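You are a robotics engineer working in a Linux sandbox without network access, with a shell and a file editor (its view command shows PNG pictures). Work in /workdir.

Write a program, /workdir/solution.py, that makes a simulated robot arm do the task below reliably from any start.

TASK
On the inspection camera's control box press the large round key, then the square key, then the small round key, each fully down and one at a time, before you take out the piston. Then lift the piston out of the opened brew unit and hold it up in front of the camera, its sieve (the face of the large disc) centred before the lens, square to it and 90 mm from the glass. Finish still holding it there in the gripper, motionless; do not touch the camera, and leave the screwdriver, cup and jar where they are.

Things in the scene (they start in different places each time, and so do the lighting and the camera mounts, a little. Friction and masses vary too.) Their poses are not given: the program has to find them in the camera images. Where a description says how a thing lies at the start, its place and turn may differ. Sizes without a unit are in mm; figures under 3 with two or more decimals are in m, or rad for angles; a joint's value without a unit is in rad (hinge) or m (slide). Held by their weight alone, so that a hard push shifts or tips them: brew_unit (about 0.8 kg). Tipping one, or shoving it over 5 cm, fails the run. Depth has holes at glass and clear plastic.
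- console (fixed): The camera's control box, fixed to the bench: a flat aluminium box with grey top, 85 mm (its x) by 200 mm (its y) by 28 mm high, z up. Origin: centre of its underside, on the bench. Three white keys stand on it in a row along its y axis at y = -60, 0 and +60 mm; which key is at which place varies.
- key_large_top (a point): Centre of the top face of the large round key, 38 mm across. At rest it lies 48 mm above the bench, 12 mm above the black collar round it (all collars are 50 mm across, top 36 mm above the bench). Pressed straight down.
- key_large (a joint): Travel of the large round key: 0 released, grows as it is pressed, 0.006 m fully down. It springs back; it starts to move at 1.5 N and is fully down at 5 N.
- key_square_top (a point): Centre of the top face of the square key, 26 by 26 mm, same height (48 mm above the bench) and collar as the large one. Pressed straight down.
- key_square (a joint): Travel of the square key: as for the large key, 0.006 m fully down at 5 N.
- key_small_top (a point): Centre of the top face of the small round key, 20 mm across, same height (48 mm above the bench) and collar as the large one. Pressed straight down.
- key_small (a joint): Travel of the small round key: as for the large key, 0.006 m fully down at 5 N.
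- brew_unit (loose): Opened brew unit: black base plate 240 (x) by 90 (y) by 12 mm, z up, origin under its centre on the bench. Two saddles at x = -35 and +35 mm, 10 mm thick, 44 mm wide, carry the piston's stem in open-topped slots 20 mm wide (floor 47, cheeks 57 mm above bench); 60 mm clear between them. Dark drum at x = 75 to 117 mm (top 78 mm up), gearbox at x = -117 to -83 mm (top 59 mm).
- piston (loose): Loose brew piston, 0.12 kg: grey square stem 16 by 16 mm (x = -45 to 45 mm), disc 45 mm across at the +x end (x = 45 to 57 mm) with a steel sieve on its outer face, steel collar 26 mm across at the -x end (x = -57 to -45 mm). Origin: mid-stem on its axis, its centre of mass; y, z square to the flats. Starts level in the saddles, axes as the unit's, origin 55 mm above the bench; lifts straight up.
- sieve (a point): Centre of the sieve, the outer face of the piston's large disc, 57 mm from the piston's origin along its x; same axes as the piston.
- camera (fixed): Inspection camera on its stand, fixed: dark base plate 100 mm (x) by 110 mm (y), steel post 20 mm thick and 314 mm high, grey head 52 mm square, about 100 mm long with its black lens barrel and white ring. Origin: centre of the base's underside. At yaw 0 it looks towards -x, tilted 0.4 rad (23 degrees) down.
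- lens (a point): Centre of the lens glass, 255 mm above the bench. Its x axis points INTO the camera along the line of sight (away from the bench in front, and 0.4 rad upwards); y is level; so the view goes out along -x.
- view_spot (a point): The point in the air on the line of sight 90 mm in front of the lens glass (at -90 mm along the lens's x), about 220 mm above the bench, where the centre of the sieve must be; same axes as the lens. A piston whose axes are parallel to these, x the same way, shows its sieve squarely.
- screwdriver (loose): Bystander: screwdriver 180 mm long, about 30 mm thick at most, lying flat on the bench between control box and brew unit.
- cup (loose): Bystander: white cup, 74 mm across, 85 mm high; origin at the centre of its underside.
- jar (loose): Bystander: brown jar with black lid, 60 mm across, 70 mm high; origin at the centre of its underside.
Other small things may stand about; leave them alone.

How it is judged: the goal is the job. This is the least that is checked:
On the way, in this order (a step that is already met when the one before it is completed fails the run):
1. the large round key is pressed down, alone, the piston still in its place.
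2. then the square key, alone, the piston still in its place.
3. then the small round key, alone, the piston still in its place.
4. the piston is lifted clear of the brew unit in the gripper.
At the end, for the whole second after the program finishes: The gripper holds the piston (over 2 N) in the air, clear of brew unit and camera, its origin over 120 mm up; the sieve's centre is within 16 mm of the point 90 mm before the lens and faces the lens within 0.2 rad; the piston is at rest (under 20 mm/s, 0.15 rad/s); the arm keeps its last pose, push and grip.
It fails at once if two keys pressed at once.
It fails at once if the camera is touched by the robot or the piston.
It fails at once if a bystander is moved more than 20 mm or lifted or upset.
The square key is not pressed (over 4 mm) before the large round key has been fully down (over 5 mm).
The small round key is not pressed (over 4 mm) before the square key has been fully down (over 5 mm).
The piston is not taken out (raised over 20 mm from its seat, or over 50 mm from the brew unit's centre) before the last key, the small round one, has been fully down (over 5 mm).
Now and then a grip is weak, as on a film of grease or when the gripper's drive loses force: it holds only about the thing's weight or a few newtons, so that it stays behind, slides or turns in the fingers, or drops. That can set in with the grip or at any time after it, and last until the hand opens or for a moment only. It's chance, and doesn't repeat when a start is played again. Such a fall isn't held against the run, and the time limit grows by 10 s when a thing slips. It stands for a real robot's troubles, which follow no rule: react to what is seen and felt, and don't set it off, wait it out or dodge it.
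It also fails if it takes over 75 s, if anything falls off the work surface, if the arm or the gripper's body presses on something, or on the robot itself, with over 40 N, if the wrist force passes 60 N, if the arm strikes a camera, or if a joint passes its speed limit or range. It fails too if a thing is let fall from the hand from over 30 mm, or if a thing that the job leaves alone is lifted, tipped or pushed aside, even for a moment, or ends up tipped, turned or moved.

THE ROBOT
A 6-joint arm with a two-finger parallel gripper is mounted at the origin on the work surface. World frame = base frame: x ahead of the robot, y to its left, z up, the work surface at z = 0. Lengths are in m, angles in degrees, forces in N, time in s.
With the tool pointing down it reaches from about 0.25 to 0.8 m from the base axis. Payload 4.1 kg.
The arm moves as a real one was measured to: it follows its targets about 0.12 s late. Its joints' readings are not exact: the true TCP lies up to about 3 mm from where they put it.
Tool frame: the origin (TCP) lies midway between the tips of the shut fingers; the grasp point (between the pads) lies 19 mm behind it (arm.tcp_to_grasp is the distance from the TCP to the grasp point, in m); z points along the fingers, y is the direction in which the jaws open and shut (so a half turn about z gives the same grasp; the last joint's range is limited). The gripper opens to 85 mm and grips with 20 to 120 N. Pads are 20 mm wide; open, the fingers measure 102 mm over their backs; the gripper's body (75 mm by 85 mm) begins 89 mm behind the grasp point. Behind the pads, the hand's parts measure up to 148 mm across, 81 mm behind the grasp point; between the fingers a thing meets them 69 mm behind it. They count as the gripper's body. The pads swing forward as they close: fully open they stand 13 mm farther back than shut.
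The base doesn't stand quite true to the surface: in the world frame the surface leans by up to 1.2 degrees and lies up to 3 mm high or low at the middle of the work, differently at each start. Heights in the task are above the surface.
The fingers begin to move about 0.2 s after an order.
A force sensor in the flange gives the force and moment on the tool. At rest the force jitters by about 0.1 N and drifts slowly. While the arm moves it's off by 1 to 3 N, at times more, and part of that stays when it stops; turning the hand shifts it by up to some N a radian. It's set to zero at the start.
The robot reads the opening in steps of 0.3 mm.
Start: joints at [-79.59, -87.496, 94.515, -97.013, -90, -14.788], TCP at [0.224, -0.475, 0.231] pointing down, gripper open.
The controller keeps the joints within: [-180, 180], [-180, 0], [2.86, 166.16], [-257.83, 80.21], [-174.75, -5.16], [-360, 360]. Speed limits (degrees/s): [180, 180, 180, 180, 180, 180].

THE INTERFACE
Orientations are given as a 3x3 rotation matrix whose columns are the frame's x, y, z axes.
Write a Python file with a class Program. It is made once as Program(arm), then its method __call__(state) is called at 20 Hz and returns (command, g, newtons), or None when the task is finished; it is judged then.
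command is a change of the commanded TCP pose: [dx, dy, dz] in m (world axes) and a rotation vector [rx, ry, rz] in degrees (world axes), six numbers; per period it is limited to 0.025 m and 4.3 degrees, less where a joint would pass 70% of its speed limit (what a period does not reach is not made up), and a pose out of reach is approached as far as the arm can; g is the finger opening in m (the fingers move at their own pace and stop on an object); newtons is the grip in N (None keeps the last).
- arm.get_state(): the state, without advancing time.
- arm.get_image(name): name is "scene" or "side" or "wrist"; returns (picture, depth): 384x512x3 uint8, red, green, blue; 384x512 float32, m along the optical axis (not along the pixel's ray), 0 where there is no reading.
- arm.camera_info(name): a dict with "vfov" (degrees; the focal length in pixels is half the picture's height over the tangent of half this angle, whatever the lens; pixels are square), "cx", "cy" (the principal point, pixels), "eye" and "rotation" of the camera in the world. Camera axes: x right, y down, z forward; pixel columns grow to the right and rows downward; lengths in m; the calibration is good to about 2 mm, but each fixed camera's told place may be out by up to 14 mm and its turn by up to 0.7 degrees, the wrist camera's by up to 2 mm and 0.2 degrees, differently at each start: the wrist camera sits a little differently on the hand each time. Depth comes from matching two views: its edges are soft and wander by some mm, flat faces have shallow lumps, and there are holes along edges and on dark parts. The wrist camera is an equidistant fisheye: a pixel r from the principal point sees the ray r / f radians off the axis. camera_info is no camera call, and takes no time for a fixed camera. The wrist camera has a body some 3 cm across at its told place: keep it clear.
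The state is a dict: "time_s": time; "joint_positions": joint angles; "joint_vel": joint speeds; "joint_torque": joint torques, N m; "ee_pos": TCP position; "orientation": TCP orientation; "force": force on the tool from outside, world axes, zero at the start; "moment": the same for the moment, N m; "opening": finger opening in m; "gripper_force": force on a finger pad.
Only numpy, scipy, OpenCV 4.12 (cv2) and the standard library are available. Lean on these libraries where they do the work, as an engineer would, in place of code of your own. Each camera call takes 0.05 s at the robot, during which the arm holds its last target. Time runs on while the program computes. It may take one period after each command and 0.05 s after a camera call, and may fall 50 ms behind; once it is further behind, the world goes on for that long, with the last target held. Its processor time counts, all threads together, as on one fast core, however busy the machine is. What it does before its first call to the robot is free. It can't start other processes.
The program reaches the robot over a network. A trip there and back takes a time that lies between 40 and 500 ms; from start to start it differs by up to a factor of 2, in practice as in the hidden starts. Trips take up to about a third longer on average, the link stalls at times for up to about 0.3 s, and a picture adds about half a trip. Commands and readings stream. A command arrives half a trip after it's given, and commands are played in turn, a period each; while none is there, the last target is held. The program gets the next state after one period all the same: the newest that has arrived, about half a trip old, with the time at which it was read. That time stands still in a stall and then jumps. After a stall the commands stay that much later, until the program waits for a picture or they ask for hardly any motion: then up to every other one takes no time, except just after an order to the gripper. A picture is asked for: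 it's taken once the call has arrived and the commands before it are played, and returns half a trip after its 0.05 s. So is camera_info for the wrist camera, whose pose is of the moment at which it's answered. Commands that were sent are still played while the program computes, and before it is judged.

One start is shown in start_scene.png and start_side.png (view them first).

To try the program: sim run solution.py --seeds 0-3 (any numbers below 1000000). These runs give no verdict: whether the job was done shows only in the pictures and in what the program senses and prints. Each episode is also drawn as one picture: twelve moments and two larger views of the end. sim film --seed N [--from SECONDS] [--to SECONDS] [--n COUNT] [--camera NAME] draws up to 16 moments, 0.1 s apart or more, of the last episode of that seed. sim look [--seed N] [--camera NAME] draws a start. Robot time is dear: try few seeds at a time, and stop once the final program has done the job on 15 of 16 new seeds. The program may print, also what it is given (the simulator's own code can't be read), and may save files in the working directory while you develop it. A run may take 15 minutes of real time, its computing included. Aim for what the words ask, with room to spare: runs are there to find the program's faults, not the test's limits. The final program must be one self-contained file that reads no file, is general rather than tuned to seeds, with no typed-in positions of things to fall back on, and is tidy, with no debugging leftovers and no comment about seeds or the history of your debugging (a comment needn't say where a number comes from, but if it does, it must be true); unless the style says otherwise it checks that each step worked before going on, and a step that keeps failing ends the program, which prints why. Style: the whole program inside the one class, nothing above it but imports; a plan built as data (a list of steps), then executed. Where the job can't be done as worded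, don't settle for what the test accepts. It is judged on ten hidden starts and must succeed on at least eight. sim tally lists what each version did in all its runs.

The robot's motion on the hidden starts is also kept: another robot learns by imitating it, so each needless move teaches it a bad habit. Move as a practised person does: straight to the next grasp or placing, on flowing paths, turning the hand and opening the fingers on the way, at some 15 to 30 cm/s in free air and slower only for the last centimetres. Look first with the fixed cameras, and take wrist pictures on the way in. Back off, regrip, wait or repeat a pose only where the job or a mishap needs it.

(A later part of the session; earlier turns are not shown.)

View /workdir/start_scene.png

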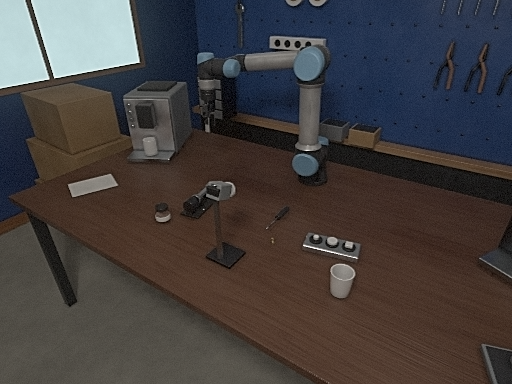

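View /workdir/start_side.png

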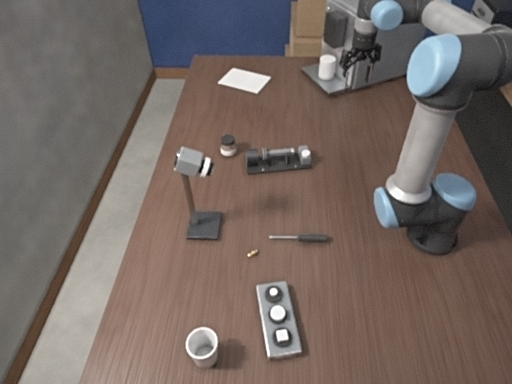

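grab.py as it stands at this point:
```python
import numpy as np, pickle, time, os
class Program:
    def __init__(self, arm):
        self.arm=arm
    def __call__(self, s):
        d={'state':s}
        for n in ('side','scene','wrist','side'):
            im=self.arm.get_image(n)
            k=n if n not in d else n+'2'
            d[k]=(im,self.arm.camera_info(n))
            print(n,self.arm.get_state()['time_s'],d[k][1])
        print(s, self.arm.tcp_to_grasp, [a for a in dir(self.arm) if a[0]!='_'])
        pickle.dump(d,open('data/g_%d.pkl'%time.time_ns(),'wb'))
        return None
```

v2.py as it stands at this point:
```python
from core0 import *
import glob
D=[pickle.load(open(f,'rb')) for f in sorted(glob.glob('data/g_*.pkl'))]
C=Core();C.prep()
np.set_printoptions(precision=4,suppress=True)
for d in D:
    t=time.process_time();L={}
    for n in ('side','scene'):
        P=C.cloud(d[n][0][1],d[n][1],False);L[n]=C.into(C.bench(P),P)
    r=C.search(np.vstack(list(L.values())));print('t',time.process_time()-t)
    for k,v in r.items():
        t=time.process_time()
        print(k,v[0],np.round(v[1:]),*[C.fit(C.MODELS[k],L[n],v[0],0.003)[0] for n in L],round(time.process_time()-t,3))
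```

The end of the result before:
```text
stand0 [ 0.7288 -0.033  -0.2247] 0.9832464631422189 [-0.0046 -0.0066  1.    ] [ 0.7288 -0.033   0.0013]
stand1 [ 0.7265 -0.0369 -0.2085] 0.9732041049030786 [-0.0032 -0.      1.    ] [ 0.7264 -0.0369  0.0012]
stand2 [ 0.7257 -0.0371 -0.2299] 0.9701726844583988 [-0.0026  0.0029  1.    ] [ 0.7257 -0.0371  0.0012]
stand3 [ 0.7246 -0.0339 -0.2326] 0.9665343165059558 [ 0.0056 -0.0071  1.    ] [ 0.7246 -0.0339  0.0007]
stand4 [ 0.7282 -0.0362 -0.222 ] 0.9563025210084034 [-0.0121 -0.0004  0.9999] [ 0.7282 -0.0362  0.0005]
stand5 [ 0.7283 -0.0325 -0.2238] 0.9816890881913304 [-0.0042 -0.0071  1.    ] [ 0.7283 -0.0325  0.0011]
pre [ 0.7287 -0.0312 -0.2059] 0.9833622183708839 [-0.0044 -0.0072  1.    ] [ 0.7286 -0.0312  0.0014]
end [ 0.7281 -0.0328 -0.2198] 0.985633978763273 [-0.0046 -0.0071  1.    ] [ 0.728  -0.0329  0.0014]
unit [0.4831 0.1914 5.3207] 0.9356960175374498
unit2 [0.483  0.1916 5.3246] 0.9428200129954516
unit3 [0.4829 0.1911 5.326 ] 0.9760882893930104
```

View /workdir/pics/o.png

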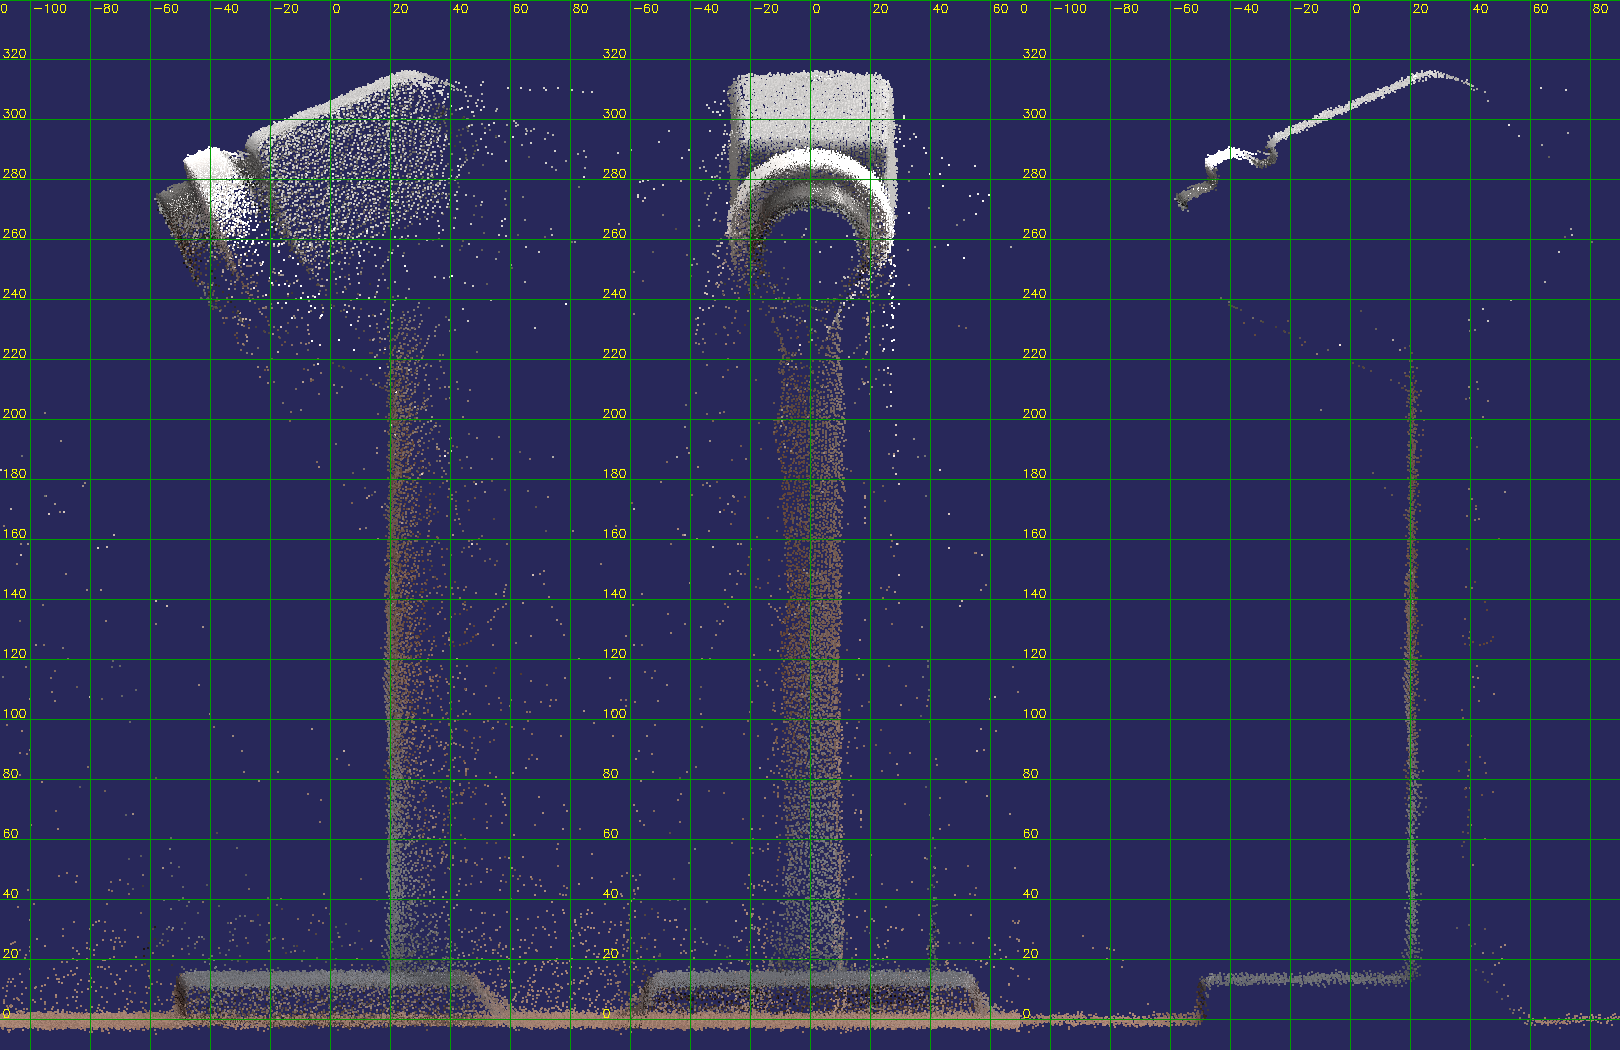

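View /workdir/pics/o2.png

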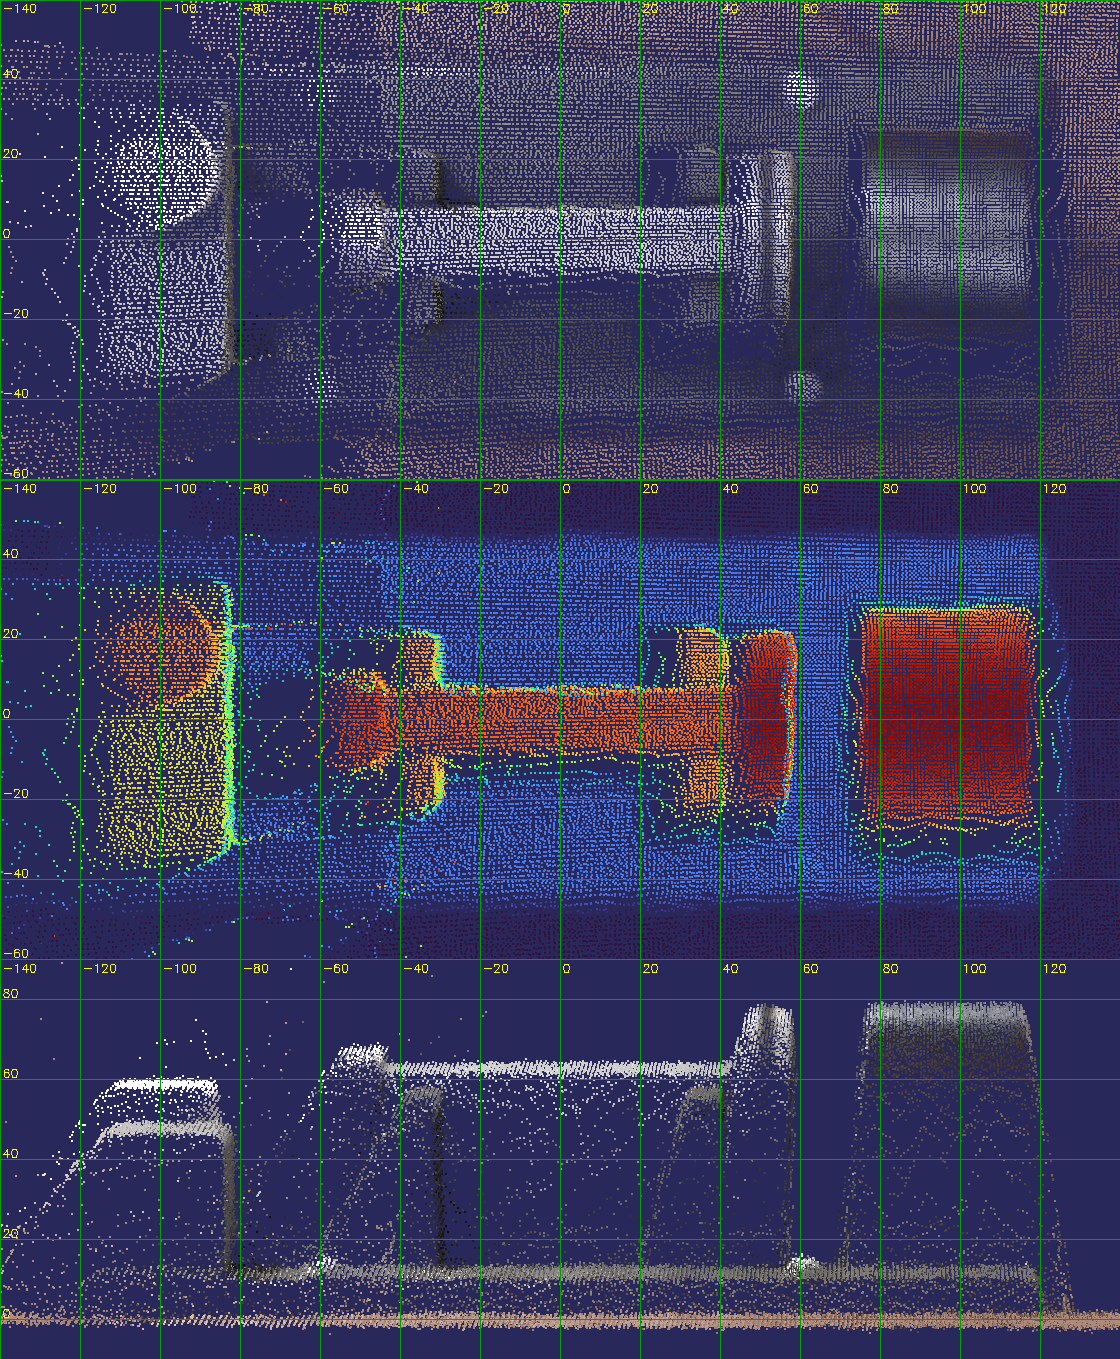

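```bash
cd /workdir; cat > grab.py <<'E'
import pickle, time
class Program:
    def __init__(self, arm):
        self.arm=arm
    def __call__(self, s):
        d={'state':s}
        for n in ('side','scene'):
            d[n]=(self.arm.get_image(n),self.arm.camera_info(n))
        pickle.dump(d,open('data/g_%d.pkl'%time.time_ns(),'wb'))
        return None
E
sim run grab.py --seeds 10-23 | tail -2
cat > solution.py <<'E'
from collections import Counter
from types import SimpleNamespace

import cv2
import numpy as np
from scipy import fft, ndimage
from scipy.interpolate import BSpline
from scipy.optimize import least_squares
from scipy.spatial.transform import Rotation


class Program:
    """Press three keys in order, then show the piston's sieve to the inspection camera.

    The plan is a list of steps. A step is a generator: it yields one command per period
    and returns None if it worked, or else the reason why it did not.
    Poses are 4x4 matrices in the world frame; lengths are in m, angles in rad.
    """

    # Shapes: lists of (kind, centre in mm, size in mm[, upward tilt of the part's x axis]).
    # Base plates reach below the bench, so that bare bench inside them counts against a fit.
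    TILT = 0.4
    PISTON = [("box", (0, 0, 0), (90, 16, 16)),
              ("x_rod", (51, 0, 0), (12, 45, 45)),
              ("x_rod", (-51, 0, 0), (12, 26, 26))]
    SHAPES = {
        "console": [("box", (0, 0, 4), (85, 200, 48))]
        + [("z_rod", (0, y, 32), (50, 50, 8)) for y in (-60, 0, 60)]
        + [("z_rod", (0, y, 42), (28, 28, 12)) for y in (-60, 0, 60)],
        "unit": [("box", (0, 0, -4), (240, 90, 32)),
                 ("box", (-35, 0, 34), (10, 44, 46)),
                 ("box", (35, 0, 34), (10, 44, 46)),
                 ("x_rod", (96, 0, 50), (42, 56, 56)),
                 ("box", (-100, 0, 30), (34, 68, 36)),
                 ("z_rod", (-100, 16, 53), (28, 28, 12))],
        "stand": [("box", (0, 0, -3), (100, 110, 34)),
                  ("z_rod", (30, 0, 157), (20, 20, 314)),
                  ("box", (11, 0, 280.7), (60, 52, 52), TILT),
                  ("x_rod", (-33.4, 0, 262), (36, 40, 40), TILT),
                  ("x_rod", (-32.5, 0, 262.4), (10, 55, 55), TILT)],
    }
    SEAT = (0, 0, 0.055)             # the piston's origin in the brew unit
    LENS = (-0.05, 0, 0.255)         # the glass in the stand's frame
    SIEVE = 0.057                    # along the piston's x
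    VIEW_DISTANCE = 0.09
    KEY_PLACES = (-0.06, 0.0, 0.06)
    KEY_HEIGHT = 0.048
    KEY_TRAVEL = 0.006
    KEY_AREAS = {"small": 314, "square": 676, "large": 1134}  # mm^2, rising

    # Balls (x, y, z, radius in the tool frame) round the fingers with the piston,
    # the finger links, the gripper's body, the wrist and the wrist camera.
    HAND = np.array([(0.045, 0, -0.02, 0.03), (-0.045, 0, -0.02, 0.02),
                     (0, 0.045, -0.095, 0.035), (0, -0.045, -0.095, 0.035),
                     (0, 0, -0.14, 0.055), (0, 0, -0.22, 0.045), (0, 0, -0.29, 0.06),
                     (0.085, -0.015, -0.19, 0.025)])

    PERIOD = 0.05
    SPEED, TURN_SPEED, ACCELERATION = 0.28, 1.0, 0.7
    PRESS_SPEED, PRESS_FORCE = 0.025, 7.0
    JAW_GAP, GRIP_FORCE = 0.045, 60.0
    GRIP_DEPTH = 0.022               # of the stem's axis behind the fingertips
    LOOK_HEIGHT = 0.14
    MAX_LEAN = 0.6                   # of the piston in the fingers
    TRIES = 4
    UP = np.array([0.0, 0.0, 1.0])

    # Top-down map of the bench in front of the robot, and the height bands it tells apart.
    CELL, GRID, CORNER = 0.006, (160, 216), np.array([0.06, -0.648])
    BANDS = (-0.01, 0.006, 0.02, 0.04, 0.09, 0.22, 0.34)
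    YAWS = np.radians(np.arange(0, 360, 10))

    def __init__(self, arm):
        self.arm = arm
        # (name, action, the step to go on from if it fails)
        self.plan = [
            ("survey the bench", self.survey, "survey the bench"),
            ("find the keys", self.find_keys, "find the keys"),
            ("press the large key", lambda: self.press("large"), "press the large key"),
            ("press the square key", lambda: self.press("square"), "press the square key"),
            ("press the small key", lambda: self.press("small"), "press the small key"),
            ("go to the brew unit", self.go_to_unit, "go to the brew unit"),
            ("find the piston", self.find_piston, "find the piston"),
            ("grasp the piston", self.grasp, "find the piston"),
            ("carry it to the camera", self.carry, "find the piston"),
            ("show the sieve", self.show, "find the piston"),
        ]
        self.shapes = dict(self.SHAPES, unit=self.SHAPES["unit"] + [
            (kind, np.add(centre, np.multiply(self.SEAT, 1000)), size)
            for kind, centre, size in self.PISTON])
        self.templates = {name: self.template(shape) for name, shape in self.shapes.items()}
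        self.commands = self.execute()
        self.state = None
        self.target = None           # the commanded TCP pose
        self.opening = None          # the commanded finger opening
        self.attempt = 0             # failures so far of the running step
        self.mount = None            # the wrist camera's pose in the tool frame
        self.things = {}             # poses of console, brew unit and camera stand
        self.keys = {}               # centres of the keys' tops
        self.clutter = None          # points on whatever else stands on the bench
        self.view = None             # the latest wrist picture
        self.piston = None           # where the piston was last known to be
        self.held = None             # the piston's pose in the tool frame

    def __call__(self, state):
        self.state = state
        if self.target is None:
            self.target, self.opening = self.tool(), state["opening"]
        return next(self.commands, None)

    def execute(self):
        names = [name for name, _, _ in self.plan]
        failures, index = Counter(), 0
        while index < len(self.plan):
            name, action, resume = self.plan[index]
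            self.attempt = failures[name]
            fault = yield from action()
            if fault is None:
                index += 1
                continue
            failures[name] += 1
            print(f"{self.state['time_s']:.1f} s: could not {name}: {fault}")
            if failures[name] >= self.TRIES:
                print(f"Stopping: '{name}' failed {self.TRIES} times.")
                return
            index = names.index(resume)

    # ------------------------------------------------------------------ steps

    def survey(self):
        """Find console, brew unit and camera stand roughly, with a fixed camera."""
        self.mount = np.linalg.inv(self.tool()) @ self.camera_pose(self.arm.camera_info("wrist"))
        view = self.look(("side", "scene")[self.attempt % 2])
        points = self.local(view.bench, view.points)
        heights = self.height_map(points)
        spectra = fft.rfft2(np.float32(np.digitize(heights, self.BANDS)
                                       == np.arange(1, len(self.BANDS))[:, None, None]))
        for name, shape in self.shapes.items():
            score = fft.irfft2((self.templates[name] * spectra).sum(1), self.GRID)
            turn, *cell = np.unravel_index(score.argmax(), score.shape)
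            place = (*(self.CORNER + self.CELL * np.array(cell)), 0)
            yaws = self.YAWS[turn] + np.array([0, np.pi])
            pose, share = self.best_fit(shape, [self.pose(place, (0, 0, yaw)) for yaw in yaws],
                                        points, noise=0.003, on_bench=True)
            if share < 0.6:
                yield from self.wait(1)
                return f"the {name} was not seen"
            self.things[name] = pose
        self.clutter = self.unexplained(points[points[:, 2] > 0.007], self.shapes, 0.02)

    def find_keys(self):
        """Come in over the console with shut fingers and tell its keys apart."""
        console = self.things["console"]
        if console[:3, 0] @ console[:3, 3] < 0:
            console = self.things["console"] = console @ self.pose(turn=(0, 0, np.pi))
        side = np.clip(self.local(console, self.target[:3, 3])[1], -0.06, 0.06)
        self.opening = 0.0
        spot = (-0.03, side * (self.attempt == 0), self.LOOK_HEIGHT + 0.02 * self.attempt)
        yield from self.travel(self.hand_over(console, spot))
        yield from self.look_from_wrist()
        if not self.locate("console", shift_rest=True):
            return "the console does not match its shape"
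        blobs = sorted((self.key_blob(y) for y in self.KEY_PLACES), key=lambda blob: blob[0])
        for (name, area), (seen, top) in zip(self.KEY_AREAS.items(), blobs):
            if not 0.7 < seen / area < 1.45:
                return f"the {name} key measures {seen} mm^2"
            self.keys[name] = top

    def press(self, name):
        """Hop to a key and push it down until its stop is felt."""
        hand = self.hand_over(self.things["console"], (0, 0, 0))
        up = -hand[:3, 2]
        top, here = self.keys[name], self.target[:3, 3]
        via = [top + 0.035 * up, top + 0.012 * up]
        if (here - top) @ up < 0.02:
            via = [here + 0.012 * up, here + 0.04 * up] + via
        yield from self.glide(via, self.moved(hand, top + 0.005 * up), end_speed=self.PRESS_SPEED)

        # The readings lag, and the stop is stiff: the target never goes more than the
        # key's travel below the lowest height at which the fingers were still free.
        rest, level, free, touched = self.state["force"] @ up, 0.005, np.inf, False
        for _ in range(100):
            height = (self.state["ee_pos"] - top) @ up
            push = self.state["force"] @ up - rest
            touched = touched or (height < 0.006 and (push > 2.5 or self.state["gripper_force"] > 0.2))
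            if not touched:
                free = min(free, height)
                rest += 0.5 * push
            if touched and push > self.PRESS_FORCE:
                break
            floor = free - self.KEY_TRAVEL - 0.0002
            if level > floor:
                level = max(level - self.PRESS_SPEED * self.PERIOD, floor)
            elif touched and level > height - 0.001:
                level -= 0.00015
            if free < -0.007:
                return "the fingers missed the key"
            yield self.command(self.moved(hand, top + level * up))
        else:
            return "the key's stop was not felt"
        if free - height < self.KEY_TRAVEL - 0.0015:
            return f"the key gave only {1000 * (free - height):.1f} mm"

    def go_to_unit(self):
        """Leave the keys, cross to the brew unit and measure where it stands."""
        unit, here = self.things["unit"], self.target[:3, 3]
        back = self.local(unit, here)[:2]
        back *= 0.03 * (self.attempt == 0) / np.linalg.norm(back)
        spot = (back[0] - 0.01, back[1], self.LOOK_HEIGHT + 0.02 * self.attempt)
        via = [here + rise * self.UP for rise in (0.015, 0.11)] if self.attempt == 0 else []
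        yield from self.travel(self.hand_over(unit, spot), via, opening=self.JAW_GAP)
        yield from self.look_from_wrist()
        if not self.locate("unit"):
            return "the brew unit does not match its shape"
        self.piston = self.things["unit"] @ self.pose(self.SEAT)

    def find_piston(self):
        """Measure the piston's pose in its seat, or wherever a slip has left it."""
        if self.view is None:
            yield from self.look_from_wrist()
        pose = self.spot_piston(self.view)
        if pose is None:
            self.view = None
            return "it was not seen"
        self.piston = pose

    def grasp(self):
        """Come down on the middle of the stem and shut the fingers."""
        hand = self.grasp_pose(self.piston)
        at, back = hand[:3, 3], -hand[:3, 2]
        self.view = None
        yield from self.glide([at + 0.09 * back, at + 0.03 * back], hand)
        self.opening = 0.0
        for _ in range(25):
            yield from self.wait(1)
            if self.firm():
                self.held = np.linalg.inv(self.target) @ self.piston
                return None
        return self.grip_report()

    def carry(self):
        """Lift the piston straight out and bring it close to the viewing spot."""
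        here = self.target[:3, 3]
        hand = self.view_pose() @ np.linalg.inv(self.held)
        back = (here - hand[:3, 3]) * (1, 1, 0)
        hand[:3, 3] += 0.04 * back / max(np.linalg.norm(back), 0.04)
        via = [here + 0.02 * self.UP, here + 0.12 * self.UP]
        if not (yield from self.travel(hand, via, keep_going=self.holding)):
            return self.grip_report()

    def show(self):
        """See stand and piston in one wrist picture, and close the gap between them."""
        for _ in range(self.TRIES):
            yield from self.look_from_wrist()
            held = self.piston_in_hand()
            if held is None or not self.firm():
                return self.grip_report()
            if not self.locate("stand"):
                return "the camera stand does not match its shape"
            slid, turned = self.gap(held, self.held)
            self.held = held
            off, askew = self.gap(self.target @ held, self.view_pose())
            if off < 0.004 and askew < 0.05 and slid < 0.002 and turned < 0.03:
                print(f"Done: the sieve is {1000 * off:.1f} mm and {askew:.3f} rad off its spot.")
                return None
            hand = self.view_pose() @ np.linalg.inv(held)
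            if not (yield from self.glide([], hand, keep_going=self.holding)):
                return self.grip_report()
        return "the piston keeps moving in the fingers"

    # ------------------------------------------------------------------ grip

    def holding(self):
        return self.state["opening"] > 0.006

    def firm(self):
        return (self.holding() and self.state["opening"] < 0.024
                and self.state["gripper_force"] > 0.5 * self.GRIP_FORCE)

    def grip_report(self):
        return (f"no firm hold (opening {1000 * self.state['opening']:.0f} mm, "
                f"grip {self.state['gripper_force']:.0f} N)")

    def grasp_pose(self, piston):
        return self.hand_over(piston, (0, 0, -self.GRIP_DEPTH))

    def view_pose(self):
        """The piston's pose that shows its sieve to the lens."""
        lens = self.things["stand"] @ self.pose(self.LENS, (0, -self.TILT, 0))
        return lens @ self.pose((-self.VIEW_DISTANCE - self.SIEVE, 0, 0))

    # ------------------------------------------------------------------ motion

    def command(self, pose):
        turn = Rotation.from_matrix(pose[:3, :3] @ self.target[:3, :3].T).as_rotvec(degrees=True)
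        change = np.r_[pose[:3, 3] - self.target[:3, 3], turn]
        self.target = pose
        return change, self.opening, self.GRIP_FORCE

    def wait(self, periods):
        for _ in range(periods):
            yield self.command(self.target)

    def curve(self, via, goal):
        """Positions and hand angles along a rounded path; the hand turns in its middle part."""
        corners = np.array([self.target[:3, 3], *via, goal[:3, 3]])
        degree = min(2, len(corners) - 1)
        knots = np.pad(np.linspace(0, 1, len(corners) - degree + 1), degree, mode="edge")
        places = BSpline(knots, corners, degree)(np.linspace(0, 1, 200))
        run = np.r_[0, np.cumsum(np.linalg.norm(np.diff(places, axis=0) * (1, 1, 0.02), axis=1) + 1e-9)]
        share = run / run[-1]
        share = 0.5 * share + 0.5 * share ** 2 * (3 - 2 * share)
        first, last = self.angles(self.target), self.angles(goal)
        return places, first + share[:, None] * (last - first)

    def travel(self, goal, via=(), **options):
        """Glide to a pose, bowing the path towards the robot if it would pass near the stand."""
        middle = ((via[-1] if len(via) else self.target[:3, 3]) + goal[:3, 3]) / 2
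        inward = -self.things["stand"][:3, 0]
        for bow in (0.0, 0.04, 0.08, 0.12, 0.16):
            corners = [*via, middle + bow * inward] if bow else via
            places, angles = self.curve(corners, goal)
            room = self.room(places[::3], self.attitude(angles[::3]))
            if room.min() > min(0.04, room[0] - 0.005, room[-1] - 0.005):
                break
        return (yield from self.glide(corners, goal, **options))

    def glide(self, via, goal, end_speed=0.0, opening=None, keep_going=lambda: True):
        """Follow a rounded path, slowing for its last centimetres.

        `opening` is ordered once under way. Brakes and returns False if `keep_going` fails.
        """
        places, angles = self.curve(via, goal)
        legs = np.diff(places, axis=0)
        lengths = np.maximum(np.linalg.norm(legs, axis=1), 1e-7)
        turns = np.linalg.norm(np.diff(angles, axis=0), axis=1)
        steps = np.maximum(lengths, turns * self.SPEED / self.TURN_SPEED)
        run = np.r_[0, np.cumsum(steps)]
        left = run[-1] - run
        bend = np.linalg.norm(np.diff(legs / lengths[:, None], axis=0), axis=1) / steps[1:]
        limit = np.minimum(self.SPEED, 0.03 + 4.5 * left)
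        limit[1:-1] = np.minimum(limit[1:-1], np.sqrt(self.ACCELERATION / (bend + 1e-6)))
        limit[0], limit[-1] = 0.0, end_speed
        reachable = limit ** 2 + 2 * self.ACCELERATION * abs(run[:, None] - run)
        speed = np.sqrt(reachable.min(1))
        times = np.r_[0, np.cumsum(2 * steps / (speed[1:] + speed[:-1]))]
        tick = times[-1] / np.ceil(times[-1] / self.PERIOD)
        track = np.c_[places, angles, run].T
        now, pace, going = 0.0, 1.0, True
        while now < times[-1] - 1e-6 and pace > 0.1:
            now += pace * tick
            point = np.array([np.interp(now, times, row) for row in track])
            if opening is not None and point[6] > 0.05:
                self.opening = opening
            pose = self.pose(point[:3])
            pose[:3, :3] = self.attitude(point[3:6])
            yield self.command(pose)
            going = going and keep_going()
            pace -= 0.0 if going else 0.2
        return going

    def room(self, places, attitudes):
        """The hand's distance from the camera stand, for each of a row of poses."""
        balls = places[:, None] + self.HAND[:, :3] @ attitudes.transpose(0, 2, 1)
        distance = self.distance(self.SHAPES["stand"], self.things["stand"], balls.reshape(-1, 3))
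        return (distance.reshape(len(places), -1) - self.HAND[:, 3]).min(1)

    # ------------------------------------------------------------------ seeing

    def look(self, name):
        """Take a picture; return it with its 3D points and the bench plane that they show."""
        picture, depth = self.arm.get_image(name)
        info = self.arm.camera_info(name)
        focal = depth.shape[0] / 2 / np.tan(np.radians(info["vfov"]) / 2)
        stride = 2 if name == "wrist" else 1
        step = cv2.morphologyEx(depth, cv2.MORPH_GRADIENT, np.ones((3, 3), np.uint8))
        rows, columns = np.nonzero(((depth > 0) & (step < 0.035 * depth))[::stride, ::stride])
        rows, columns = rows * stride, columns * stride
        rays = np.c_[columns - info["cx"], rows - info["cy"]] / focal
        if name == "wrist":
            angle = np.linalg.norm(rays, axis=1, keepdims=True) + 1e-9
            rays *= np.tan(angle) / angle
        camera = self.camera_pose(info)
        points = np.c_[rays, np.ones(len(rays))] * depth[rows, columns, None]
        points = points @ camera[:3, :3].T + camera[:3, 3]
        cells = (points[:, :2] - self.CORNER) / self.CELL
        points = points[((cells > 0) & (cells < np.subtract(self.GRID, 1))).all(1)]
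        return SimpleNamespace(picture=picture, camera=camera, focal=focal, points=points,
                               centre=np.array([info["cx"], info["cy"]]), bench=self.bench(points))

    def look_from_wrist(self):
        yield from self.wait(2)
        self.view = self.look("wrist")
        self.state = self.arm.get_state()
        hand = self.view.camera @ np.linalg.inv(self.mount)
        if np.linalg.norm(hand[:3, 3] - self.target[:3, 3]) > 0.004:
            self.target = hand  # the controller has cut a command short

    def bench(self, points):
        """A frame in the bench's plane, under the robot's base."""
        low = points[abs(points[:, 2]) < 0.045][::5]
        terms = np.c_[low[:, :2], np.ones(len(low))]
        keep = abs(low[:, 2] - np.median(low[:, 2])) < 0.015
        for tolerance in (0.009, 0.006, 0.004, 0.004):
            plane = np.linalg.lstsq(terms[keep], low[keep, 2], rcond=None)[0]
            keep = abs(low[:, 2] - terms @ plane) < tolerance
        return self.pose((0, 0, plane[2]), (plane[1], -plane[0], 0))

    def height_map(self, points):
        heights = np.full(self.GRID, -1.0)
        cells = np.round((points[:, :2] - self.CORNER) / self.CELL).astype(int)
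        cells = np.clip(cells, 0, np.subtract(self.GRID, 1))
        np.maximum.at(heights, tuple(cells.T), points[:, 2])
        return heights

    def template(self, shape):
        """For each yaw and height band, the spectrum of the votes of a map's cells for a shape."""
        half, levels = 26, np.arange(0.001, 0.34, 0.003)
        across = np.arange(-half, half + 1) * self.CELL
        grid = np.stack(np.meshgrid(across, across, levels, indexing="ij"), -1)
        solid = self.distance(shape, np.eye(4), grid.reshape(-1, 3)).reshape(grid.shape[:3]) < 0
        top = (solid * levels).max(-1)
        near = ndimage.maximum_filter(top, 7) > 0
        highest = ndimage.maximum_filter(top, 3)
        votes = [0.3 * (near & (highest == 0)) - ndimage.binary_erosion(top > 0)]
        for low, high in zip(self.BANDS[1:], self.BANDS[2:]):
            votes.append(1.0 * ((top >= low) & (top < high)) - (near & (highest < low)))
        size = 2 * half + 1
        layers = np.zeros((len(self.YAWS), len(votes), *self.GRID), np.float32)
        for turned, yaw in zip(layers, self.YAWS):
            warp = cv2.getRotationMatrix2D((half, half), np.degrees(yaw), 1)
            for layer, vote in zip(turned, votes):
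                layer[:size, :size] = cv2.warpAffine(np.float32(vote), warp, (size, size))
        return np.conj(fft.rfft2(np.roll(layers, (-half, -half), (2, 3))))

    def fit(self, shape, pose, points, free, reaches, noise, on_bench):
        """Refine the `free` ones of a pose's x, y, z and three turns, so the points lie on the shape."""
        def nudged(values):
            change = np.zeros(6)
            change[free] = values
            return pose @ self.pose(change[:3], 15 * change[3:])

        def misfit(values):
            return self.distance(shape, nudged(values), near, on_bench)

        for reach in reaches:
            near = points[self.distance(shape, pose, points) < reach]
            if len(near) < 30:
                break
            near = near[::1 + len(near) // (1200 if reach == reaches[-1] else 500)]
            result = least_squares(misfit, np.zeros(len(free)), loss="cauchy", x_scale=0.01,
                                   f_scale=max(noise, reach / 5), ftol=2e-3, max_nfev=12)
            pose = nudged(result.x)
        return pose

    def best_fit(self, shape, starts, points, noise, on_bench=False, free=(0, 1, 5)):
        """The best fit from several starts, and the share of the points round it that it explains."""
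        centre = starts[0][:3, 3]
        points = points[np.linalg.norm((points - centre)[:, :2], axis=1) < 0.17]
        points = points[::1 + len(points) // 8000]
        poses = [self.fit(shape, start, points, list(free), (0.03, 0.012, 0.006), noise, on_bench)
                 for start in starts]
        gaps = np.array([abs(self.distance(shape, pose, points)) for pose in poses])
        if on_bench:
            gaps = gaps[:, self.local(starts[0], points)[:, 2] > 0.006]
        gaps = gaps[:, gaps.min(0) < 0.03]
        shares = (gaps < 2 * noise).sum(1) / max(gaps.shape[1], 60)
        return poses[shares.argmax()], shares.max()

    def locate(self, name, shift_rest=False):
        """Refine a thing's pose from the wrist picture.

        With `shift_rest`, the error found in the fixed camera's estimate is taken out of
        everything else that camera has placed.
        """
        bench, before = self.view.bench, self.things[name]
        x, y, _ = self.local(bench, before[:3, 3])
        start = bench @ self.pose((x, y, 0), (0, 0, np.arctan2(before[1, 0], before[0, 0])))
        pose, share = self.best_fit(self.shapes[name], [start], self.view.points, 0.0015, True)
        if share < 0.6:
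            return False
        if shift_rest:
            shift = bench @ self.pose(self.local(bench, pose[:3, 3]) - before[:3, 3] * (1, 1, 0))
            self.things = {other: shift @ place for other, place in self.things.items()}
            self.clutter = self.clutter @ shift[:3, :3].T + shift[:3, 3]
        self.things[name] = pose
        return True

    def key_blob(self, place):
        """Area (mm^2) and centre of the white key top at a place along the console."""
        view, half = self.view, 22
        frame = self.things["console"] @ self.pose((0, place, self.KEY_HEIGHT))
        x, y = np.mgrid[-half:half + 1, -half:half + 1] / 1000
        spots = np.stack([x, y], -1) @ frame[:3, :2].T + frame[:3, 3]
        rays = self.local(view.camera, spots)
        spread = np.linalg.norm(rays[..., :2], axis=-1, keepdims=True) + 1e-9
        pixels = rays[..., :2] / spread * np.arctan2(spread, rays[..., 2:]) * view.focal + view.centre
        grey = cv2.remap(cv2.cvtColor(view.picture, cv2.COLOR_RGB2GRAY), np.float32(pixels), None,
                         cv2.INTER_LINEAR)
        radius = np.hypot(x, y)
        white, black = np.median(grey[radius < 0.006]), np.percentile(grey[radius < 0.023], 5)
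        labels, _ = ndimage.label((grey > 0.7 * white + 0.3 * black) & (radius < 0.022))
        blob = labels == np.bincount(labels[radius < 0.006]).argmax()
        return int(blob.sum()), spots[blob].mean(0)

    def unexplained(self, points, shapes, margin):
        """The points that lie on none of the known things."""
        for name, shape in shapes.items():
            points = points[self.distance(shape, self.things[name], points) > margin]
        return points

    def spot_piston(self, view):
        points = view.points[np.linalg.norm(view.points - self.piston[:3, 3], axis=1) < 0.075]
        points = self.unexplained(points, {"unit": self.SHAPES["unit"]}, 0.004)
        pose, share = self.best_fit(self.PISTON, [self.piston], points, 0.0015, free=(0, 1, 2, 4, 5))
        return pose if share > 0.7 else None

    def piston_in_hand(self):
        """The piston's pose in the tool frame, from the wrist picture; None if it is not there."""
        points = self.local(self.view.camera @ np.linalg.inv(self.mount), self.view.points)
        x, y, z = points.T
        fingers = (abs(x) < 0.024) & (abs(y) > 0.006) | (z < -0.055) & (abs(x) < 0.04)
        points = points[~fingers & (abs(y) < 0.03) & (np.hypot(x, z + self.GRIP_DEPTH) < 0.105)]
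        pose, share = self.best_fit(self.PISTON, [self.held], points, 0.0015, free=(0, 1, 2, 4))
        return pose if share > 0.7 else None

    # ------------------------------------------------------------------ geometry

    def tool(self):
        pose = self.pose(self.state["ee_pos"])
        pose[:3, :3] = self.state["orientation"]
        return pose

    def camera_pose(self, info):
        pose = self.pose(info["eye"])
        pose[:3, :3] = info["rotation"]
        return pose

    def hand_over(self, frame, place):
        """The tool at a place in a frame, pointing down that frame's z, with the same x."""
        return frame @ self.pose(place, (np.pi, 0, 0))

    def gap(self, one, other):
        """Distance between the sieves, and angle between the axes, of two poses of the piston."""
        apart = (one - other) @ (self.SIEVE, 0, 0, 1)
        return np.linalg.norm(apart), np.arccos(min(one[:3, 0] @ other[:3, 0], 1.0))

    @staticmethod
    def pose(place=(0, 0, 0), turn=(0, 0, 0)):
        pose = np.eye(4)
        pose[:3, :3], pose[:3, 3] = cv2.Rodrigues(np.array(turn, float))[0], place
        return pose

    @staticmethod
    def moved(pose, place):
        pose = pose.copy()
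        pose[:3, 3] = place
        return pose

    @staticmethod
    def local(frame, points):
        return (points - frame[:3, 3]) @ frame[:3, :3]

    @staticmethod
    def angles(pose):
        """Yaw, pitch and roll of the hand from pointing down. Blending these never winds up the wrist."""
        return Rotation.from_matrix(pose[:3, :3] * (1, -1, -1)).as_euler("ZYX")

    @staticmethod
    def attitude(angles):
        return Rotation.from_euler("ZYX", angles).as_matrix() * (1, -1, -1)

    def distance(self, shape, pose, points, with_bench=False):
        """Signed distance of points from a shape at a pose (and from the bench it stands on)."""
        points = np.ascontiguousarray(self.local(pose, points).T) * 1000
        nearest = points[2] if with_bench else np.inf
        for kind, centre, size, *tilt in shape:
            x, y, z = points - np.reshape(centre, (3, 1))
            if tilt:
                cos, sin = np.cos(tilt[0]), np.sin(tilt[0])
                x, z = cos * x + sin * z, cos * z - sin * x
            a, b, c = (length / 2 for length in size)
            if kind == "box":
                beyond = np.array([abs(x) - a, abs(y) - b, abs(z) - c])
            elif kind == "x_rod":
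                beyond = np.array([abs(x) - a, np.sqrt(y * y + z * z) - b])
            else:
                beyond = np.array([np.sqrt(x * x + y * y) - a, abs(z) - c])
            outside = np.sqrt((np.maximum(beyond, 0) ** 2).sum(0))
            nearest = np.minimum(nearest, outside + np.minimum(beyond.max(0), 0))
        return nearest / 1000
E
cat > off.py <<'E'
import pickle,glob,time,numpy as np,cv2
from solution import Program
np.set_printoptions(precision=4,suppress=True,linewidth=200)
D=[pickle.load(open(f,'rb')) for f in sorted(glob.glob('data/g_*.pkl'))]
class Arm:
    def get_image(s,n): return s.d[n][0]
    def camera_info(s,n): return s.d[n][1] if n in s.d else D[0]['wrist'][1]
    def get_state(s): return s.d['state']
def xyw(T): return np.array([T[0,3],T[1,3],np.degrees(np.arctan2(T[1,0],T[0,0]))]).round(3)
def run(g):
    try:
        while 1: next(g)
    except StopIteration as e: return e.value
A=Arm();P=Program(A)
bf=P.best_fit;S=[]
def best_fit(*a,**k):
    r=bf(*a,**k);S.append(round(float(r[1]),2));return r
P.best_fit=best_fit
if __name__=='__main__':
  for d in D:
    A.d=d;P.state=d['state'];P.target=P.tool()
    for att in (0,1):
        P.attempt=att;S.clear();P.things={};t=time.process_time();r=run(P.survey())
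        print(att,r,S,*[xyw(v) for v in P.things.values()],round(time.process_time()-t,2))
E
OMP_NUM_THREADS=1 python3 off.py
```

```text
  peaks (forces smoothed over 0.04 s; joint_speed as a share of its limit): {'wrist_N': 0.02, 'joint_speed': 0.0}
14 run
0 None [0.89, 0.92, 0.92] [  0.452  -0.321 160.721] [  0.502   0.2   -57.074] [  0.749  -0.024 -12.66 ] 0.32
1 the console was not seen [0.34] 0.12
0 None [0.97, 0.91, 0.94] [   0.378    0.302 -159.771] [  0.559  -0.216 -14.405] [ 0.676  0.023 13.929] 0.3
1 None [0.97, 0.94, 0.95] [   0.389    0.306 -157.795] [  0.569  -0.211 -12.458] [ 0.687  0.026 17.384] 0.28
0 None [0.96, 0.91, 0.97] [0.414 0.229 3.066] [ 0.485 -0.313 -9.78 ] [0.726 0.047 5.704] 0.34
1 None [0.96, 0.85, 0.95] [0.412 0.226 3.789] [  0.49   -0.314 -10.054] [0.728 0.044 6.215] 0.29
0 None [0.92, 0.95, 0.96] [  0.392  -0.269 -22.05 ] [0.422 0.305 2.6  ] [0.69  0.087 4.65 ] 0.38
1 None [0.95, 0.88, 0.95] [  0.385  -0.265 158.031] [0.417 0.304 2.524] [0.686 0.083 3.329] 0.4
0 None [0.94, 0.95, 0.97] [  0.441  -0.128 160.981] [  0.449   0.286 -36.335] [ 0.683  0.203 -7.93 ] 0.37
1 None [0.95, 0.95, 0.96] [  0.436  -0.131 -18.634] [  0.445   0.284 -35.898] [  0.679   0.201 -10.717] 0.26
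0 None [0.96, 0.87, 0.96] [ 0.439  0.169 -7.982] [  0.601  -0.198 -39.752] [  0.737   0.017 -16.188] 0.3
1 None [0.96, 0.92, 0.96] [  0.442   0.156 170.244] [  0.609  -0.212 -37.869] [  0.742   0.009 -18.148] 0.31
0 None [0.96, 0.94, 0.97] [  0.359   0.318 165.265] [  0.511  -0.193 -20.622] [ 0.677  0.083 10.432] 0.37
1 None [0.96, 0.95, 0.92] [  0.363   0.314 -14.074] [  0.507  -0.195 -20.791] [0.677 0.08  8.845] 0.36
0 None [0.91, 0.95, 0.95] [  0.339  -0.329 155.993] [  0.444   0.317 -41.382] [  0.635  -0.023 -12.247] 0.32
1 None [0.94, 0.93, 0.92] [  0.321  -0.337 156.732] [  0.424   0.306 -40.937] [  0.614  -0.035 -15.106] 0.27
0 None [0.97, 0.88, 0.97] [  0.398   0.22  169.343] [  0.531  -0.293 -37.853] [  0.684  -0.036 -13.942] 0.31
1 None [0.92, 0.93, 0.95] [  0.399   0.224 169.738] [  0.531  -0.292 -37.379] [  0.687  -0.033 -16.119] 0.29
0 None [0.93, 0.93, 0.98] [  0.507  -0.245 -16.619] [ 0.488  0.197 25.612] [0.737 0.039 6.942] 0.32
1 None [0.93, 0.92, 0.98] [  0.503  -0.254 -18.953] [ 0.49   0.194 24.583] [0.739 0.034 1.271] 0.31
0 None [0.94, 0.92, 0.96] [  0.457  -0.118 158.516] [ 0.356  0.283 -0.983] [0.716 0.113 7.725] 0.31
1 None [0.8, 0.92, 0.92] [  0.456  -0.123 -20.127] [ 0.355  0.283 -1.76 ] [0.713 0.109 8.858] 0.29
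0 None [0.97, 0.91, 0.95] [   0.425    0.137 -162.084] [ 0.465 -0.266 14.823] [ 0.722 -0.173 16.214] 0.33
1 None [0.95, 0.94, 0.92] [   0.416    0.148 -162.422] [ 0.458 -0.256 15.108] [ 0.71  -0.164 12.928] 0.3
0 None [0.92, 0.95, 0.97] [ 0.489 -0.257 -4.05 ] [ 0.455  0.278 11.324] [ 0.735 -0.048 12.138] 0.33
1 None [0.94, 0.94, 0.92] [ 0.507 -0.255 -5.65 ] [ 0.472  0.28  10.961] [ 0.753 -0.046 12.251] 0.34
0 None [0.97, 0.91, 0.95] [  0.456   0.15  173.444] [ 0.406 -0.326 -1.113] [ 0.744 -0.068  1.717] 0.35
1 None [0.95, 0.91, 0.98] [ 0.444  0.172 -8.336] [ 0.386 -0.308 -2.598] [ 0.731 -0.054  1.726] 0.3
0 None [0.97, 0.88, 0.96] [  0.44    0.192 161.982] [ 0.351 -0.297  1.653] [ 0.675 -0.042  0.838] 0.38
1 None [0.95, 0.88, 0.94] [  0.438   0.189 -20.241] [ 0.337 -0.301 -1.134] [ 0.674 -0.052 -1.292] 0.28
0 None [0.96, 0.9, 0.96] [  0.475   0.163 160.749] [ 0.56  -0.289  9.027] [ 0.768 -0.001  4.387] 0.57
1 None [0.95, 0.91, 0.98] [  0.45    0.162 -19.654] [ 0.541 -0.289  7.334] [ 0.747 -0.001  2.048] 0.58
0 None [0.95, 0.92, 0.97] [0.434 0.216 1.213] [ 0.584 -0.3   31.161] [  0.72   -0.027 -15.635] 0.35
1 None [0.94, 0.89, 0.94] [0.414 0.219 2.139] [ 0.56  -0.305 31.679] [  0.702  -0.033 -15.664] 0.35
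0 None [0.92, 0.93, 0.95] [  0.429  -0.327 -20.009] [  0.565   0.227 -43.483] [ 0.697 -0.113  5.718] 0.33
1 None [0.94, 0.97, 0.94] [  0.437  -0.332 -23.59 ] [  0.576   0.225 -42.453] [ 0.708 -0.115  8.255] 0.36
0 None [0.98, 0.93, 0.96] [   0.44     0.305 -172.768] [ 0.454 -0.329 25.206] [ 0.745  0.032 -0.134] 0.36
1 None [0.97, 0.84, 0.97] [0.433 0.312 7.177] [ 0.439 -0.326 23.795] [ 0.736  0.037 -2.237] 0.29
0 None [0.93, 0.95, 0.96] [  0.477  -0.275 161.429] [  0.597   0.217 -15.04 ] [ 0.757 -0.093  7.547] 0.3
1 None [0.95, 0.93, 0.95] [  0.467  -0.257 -18.324] [  0.598   0.231 -15.086] [ 0.753 -0.079  4.302] 0.32
```

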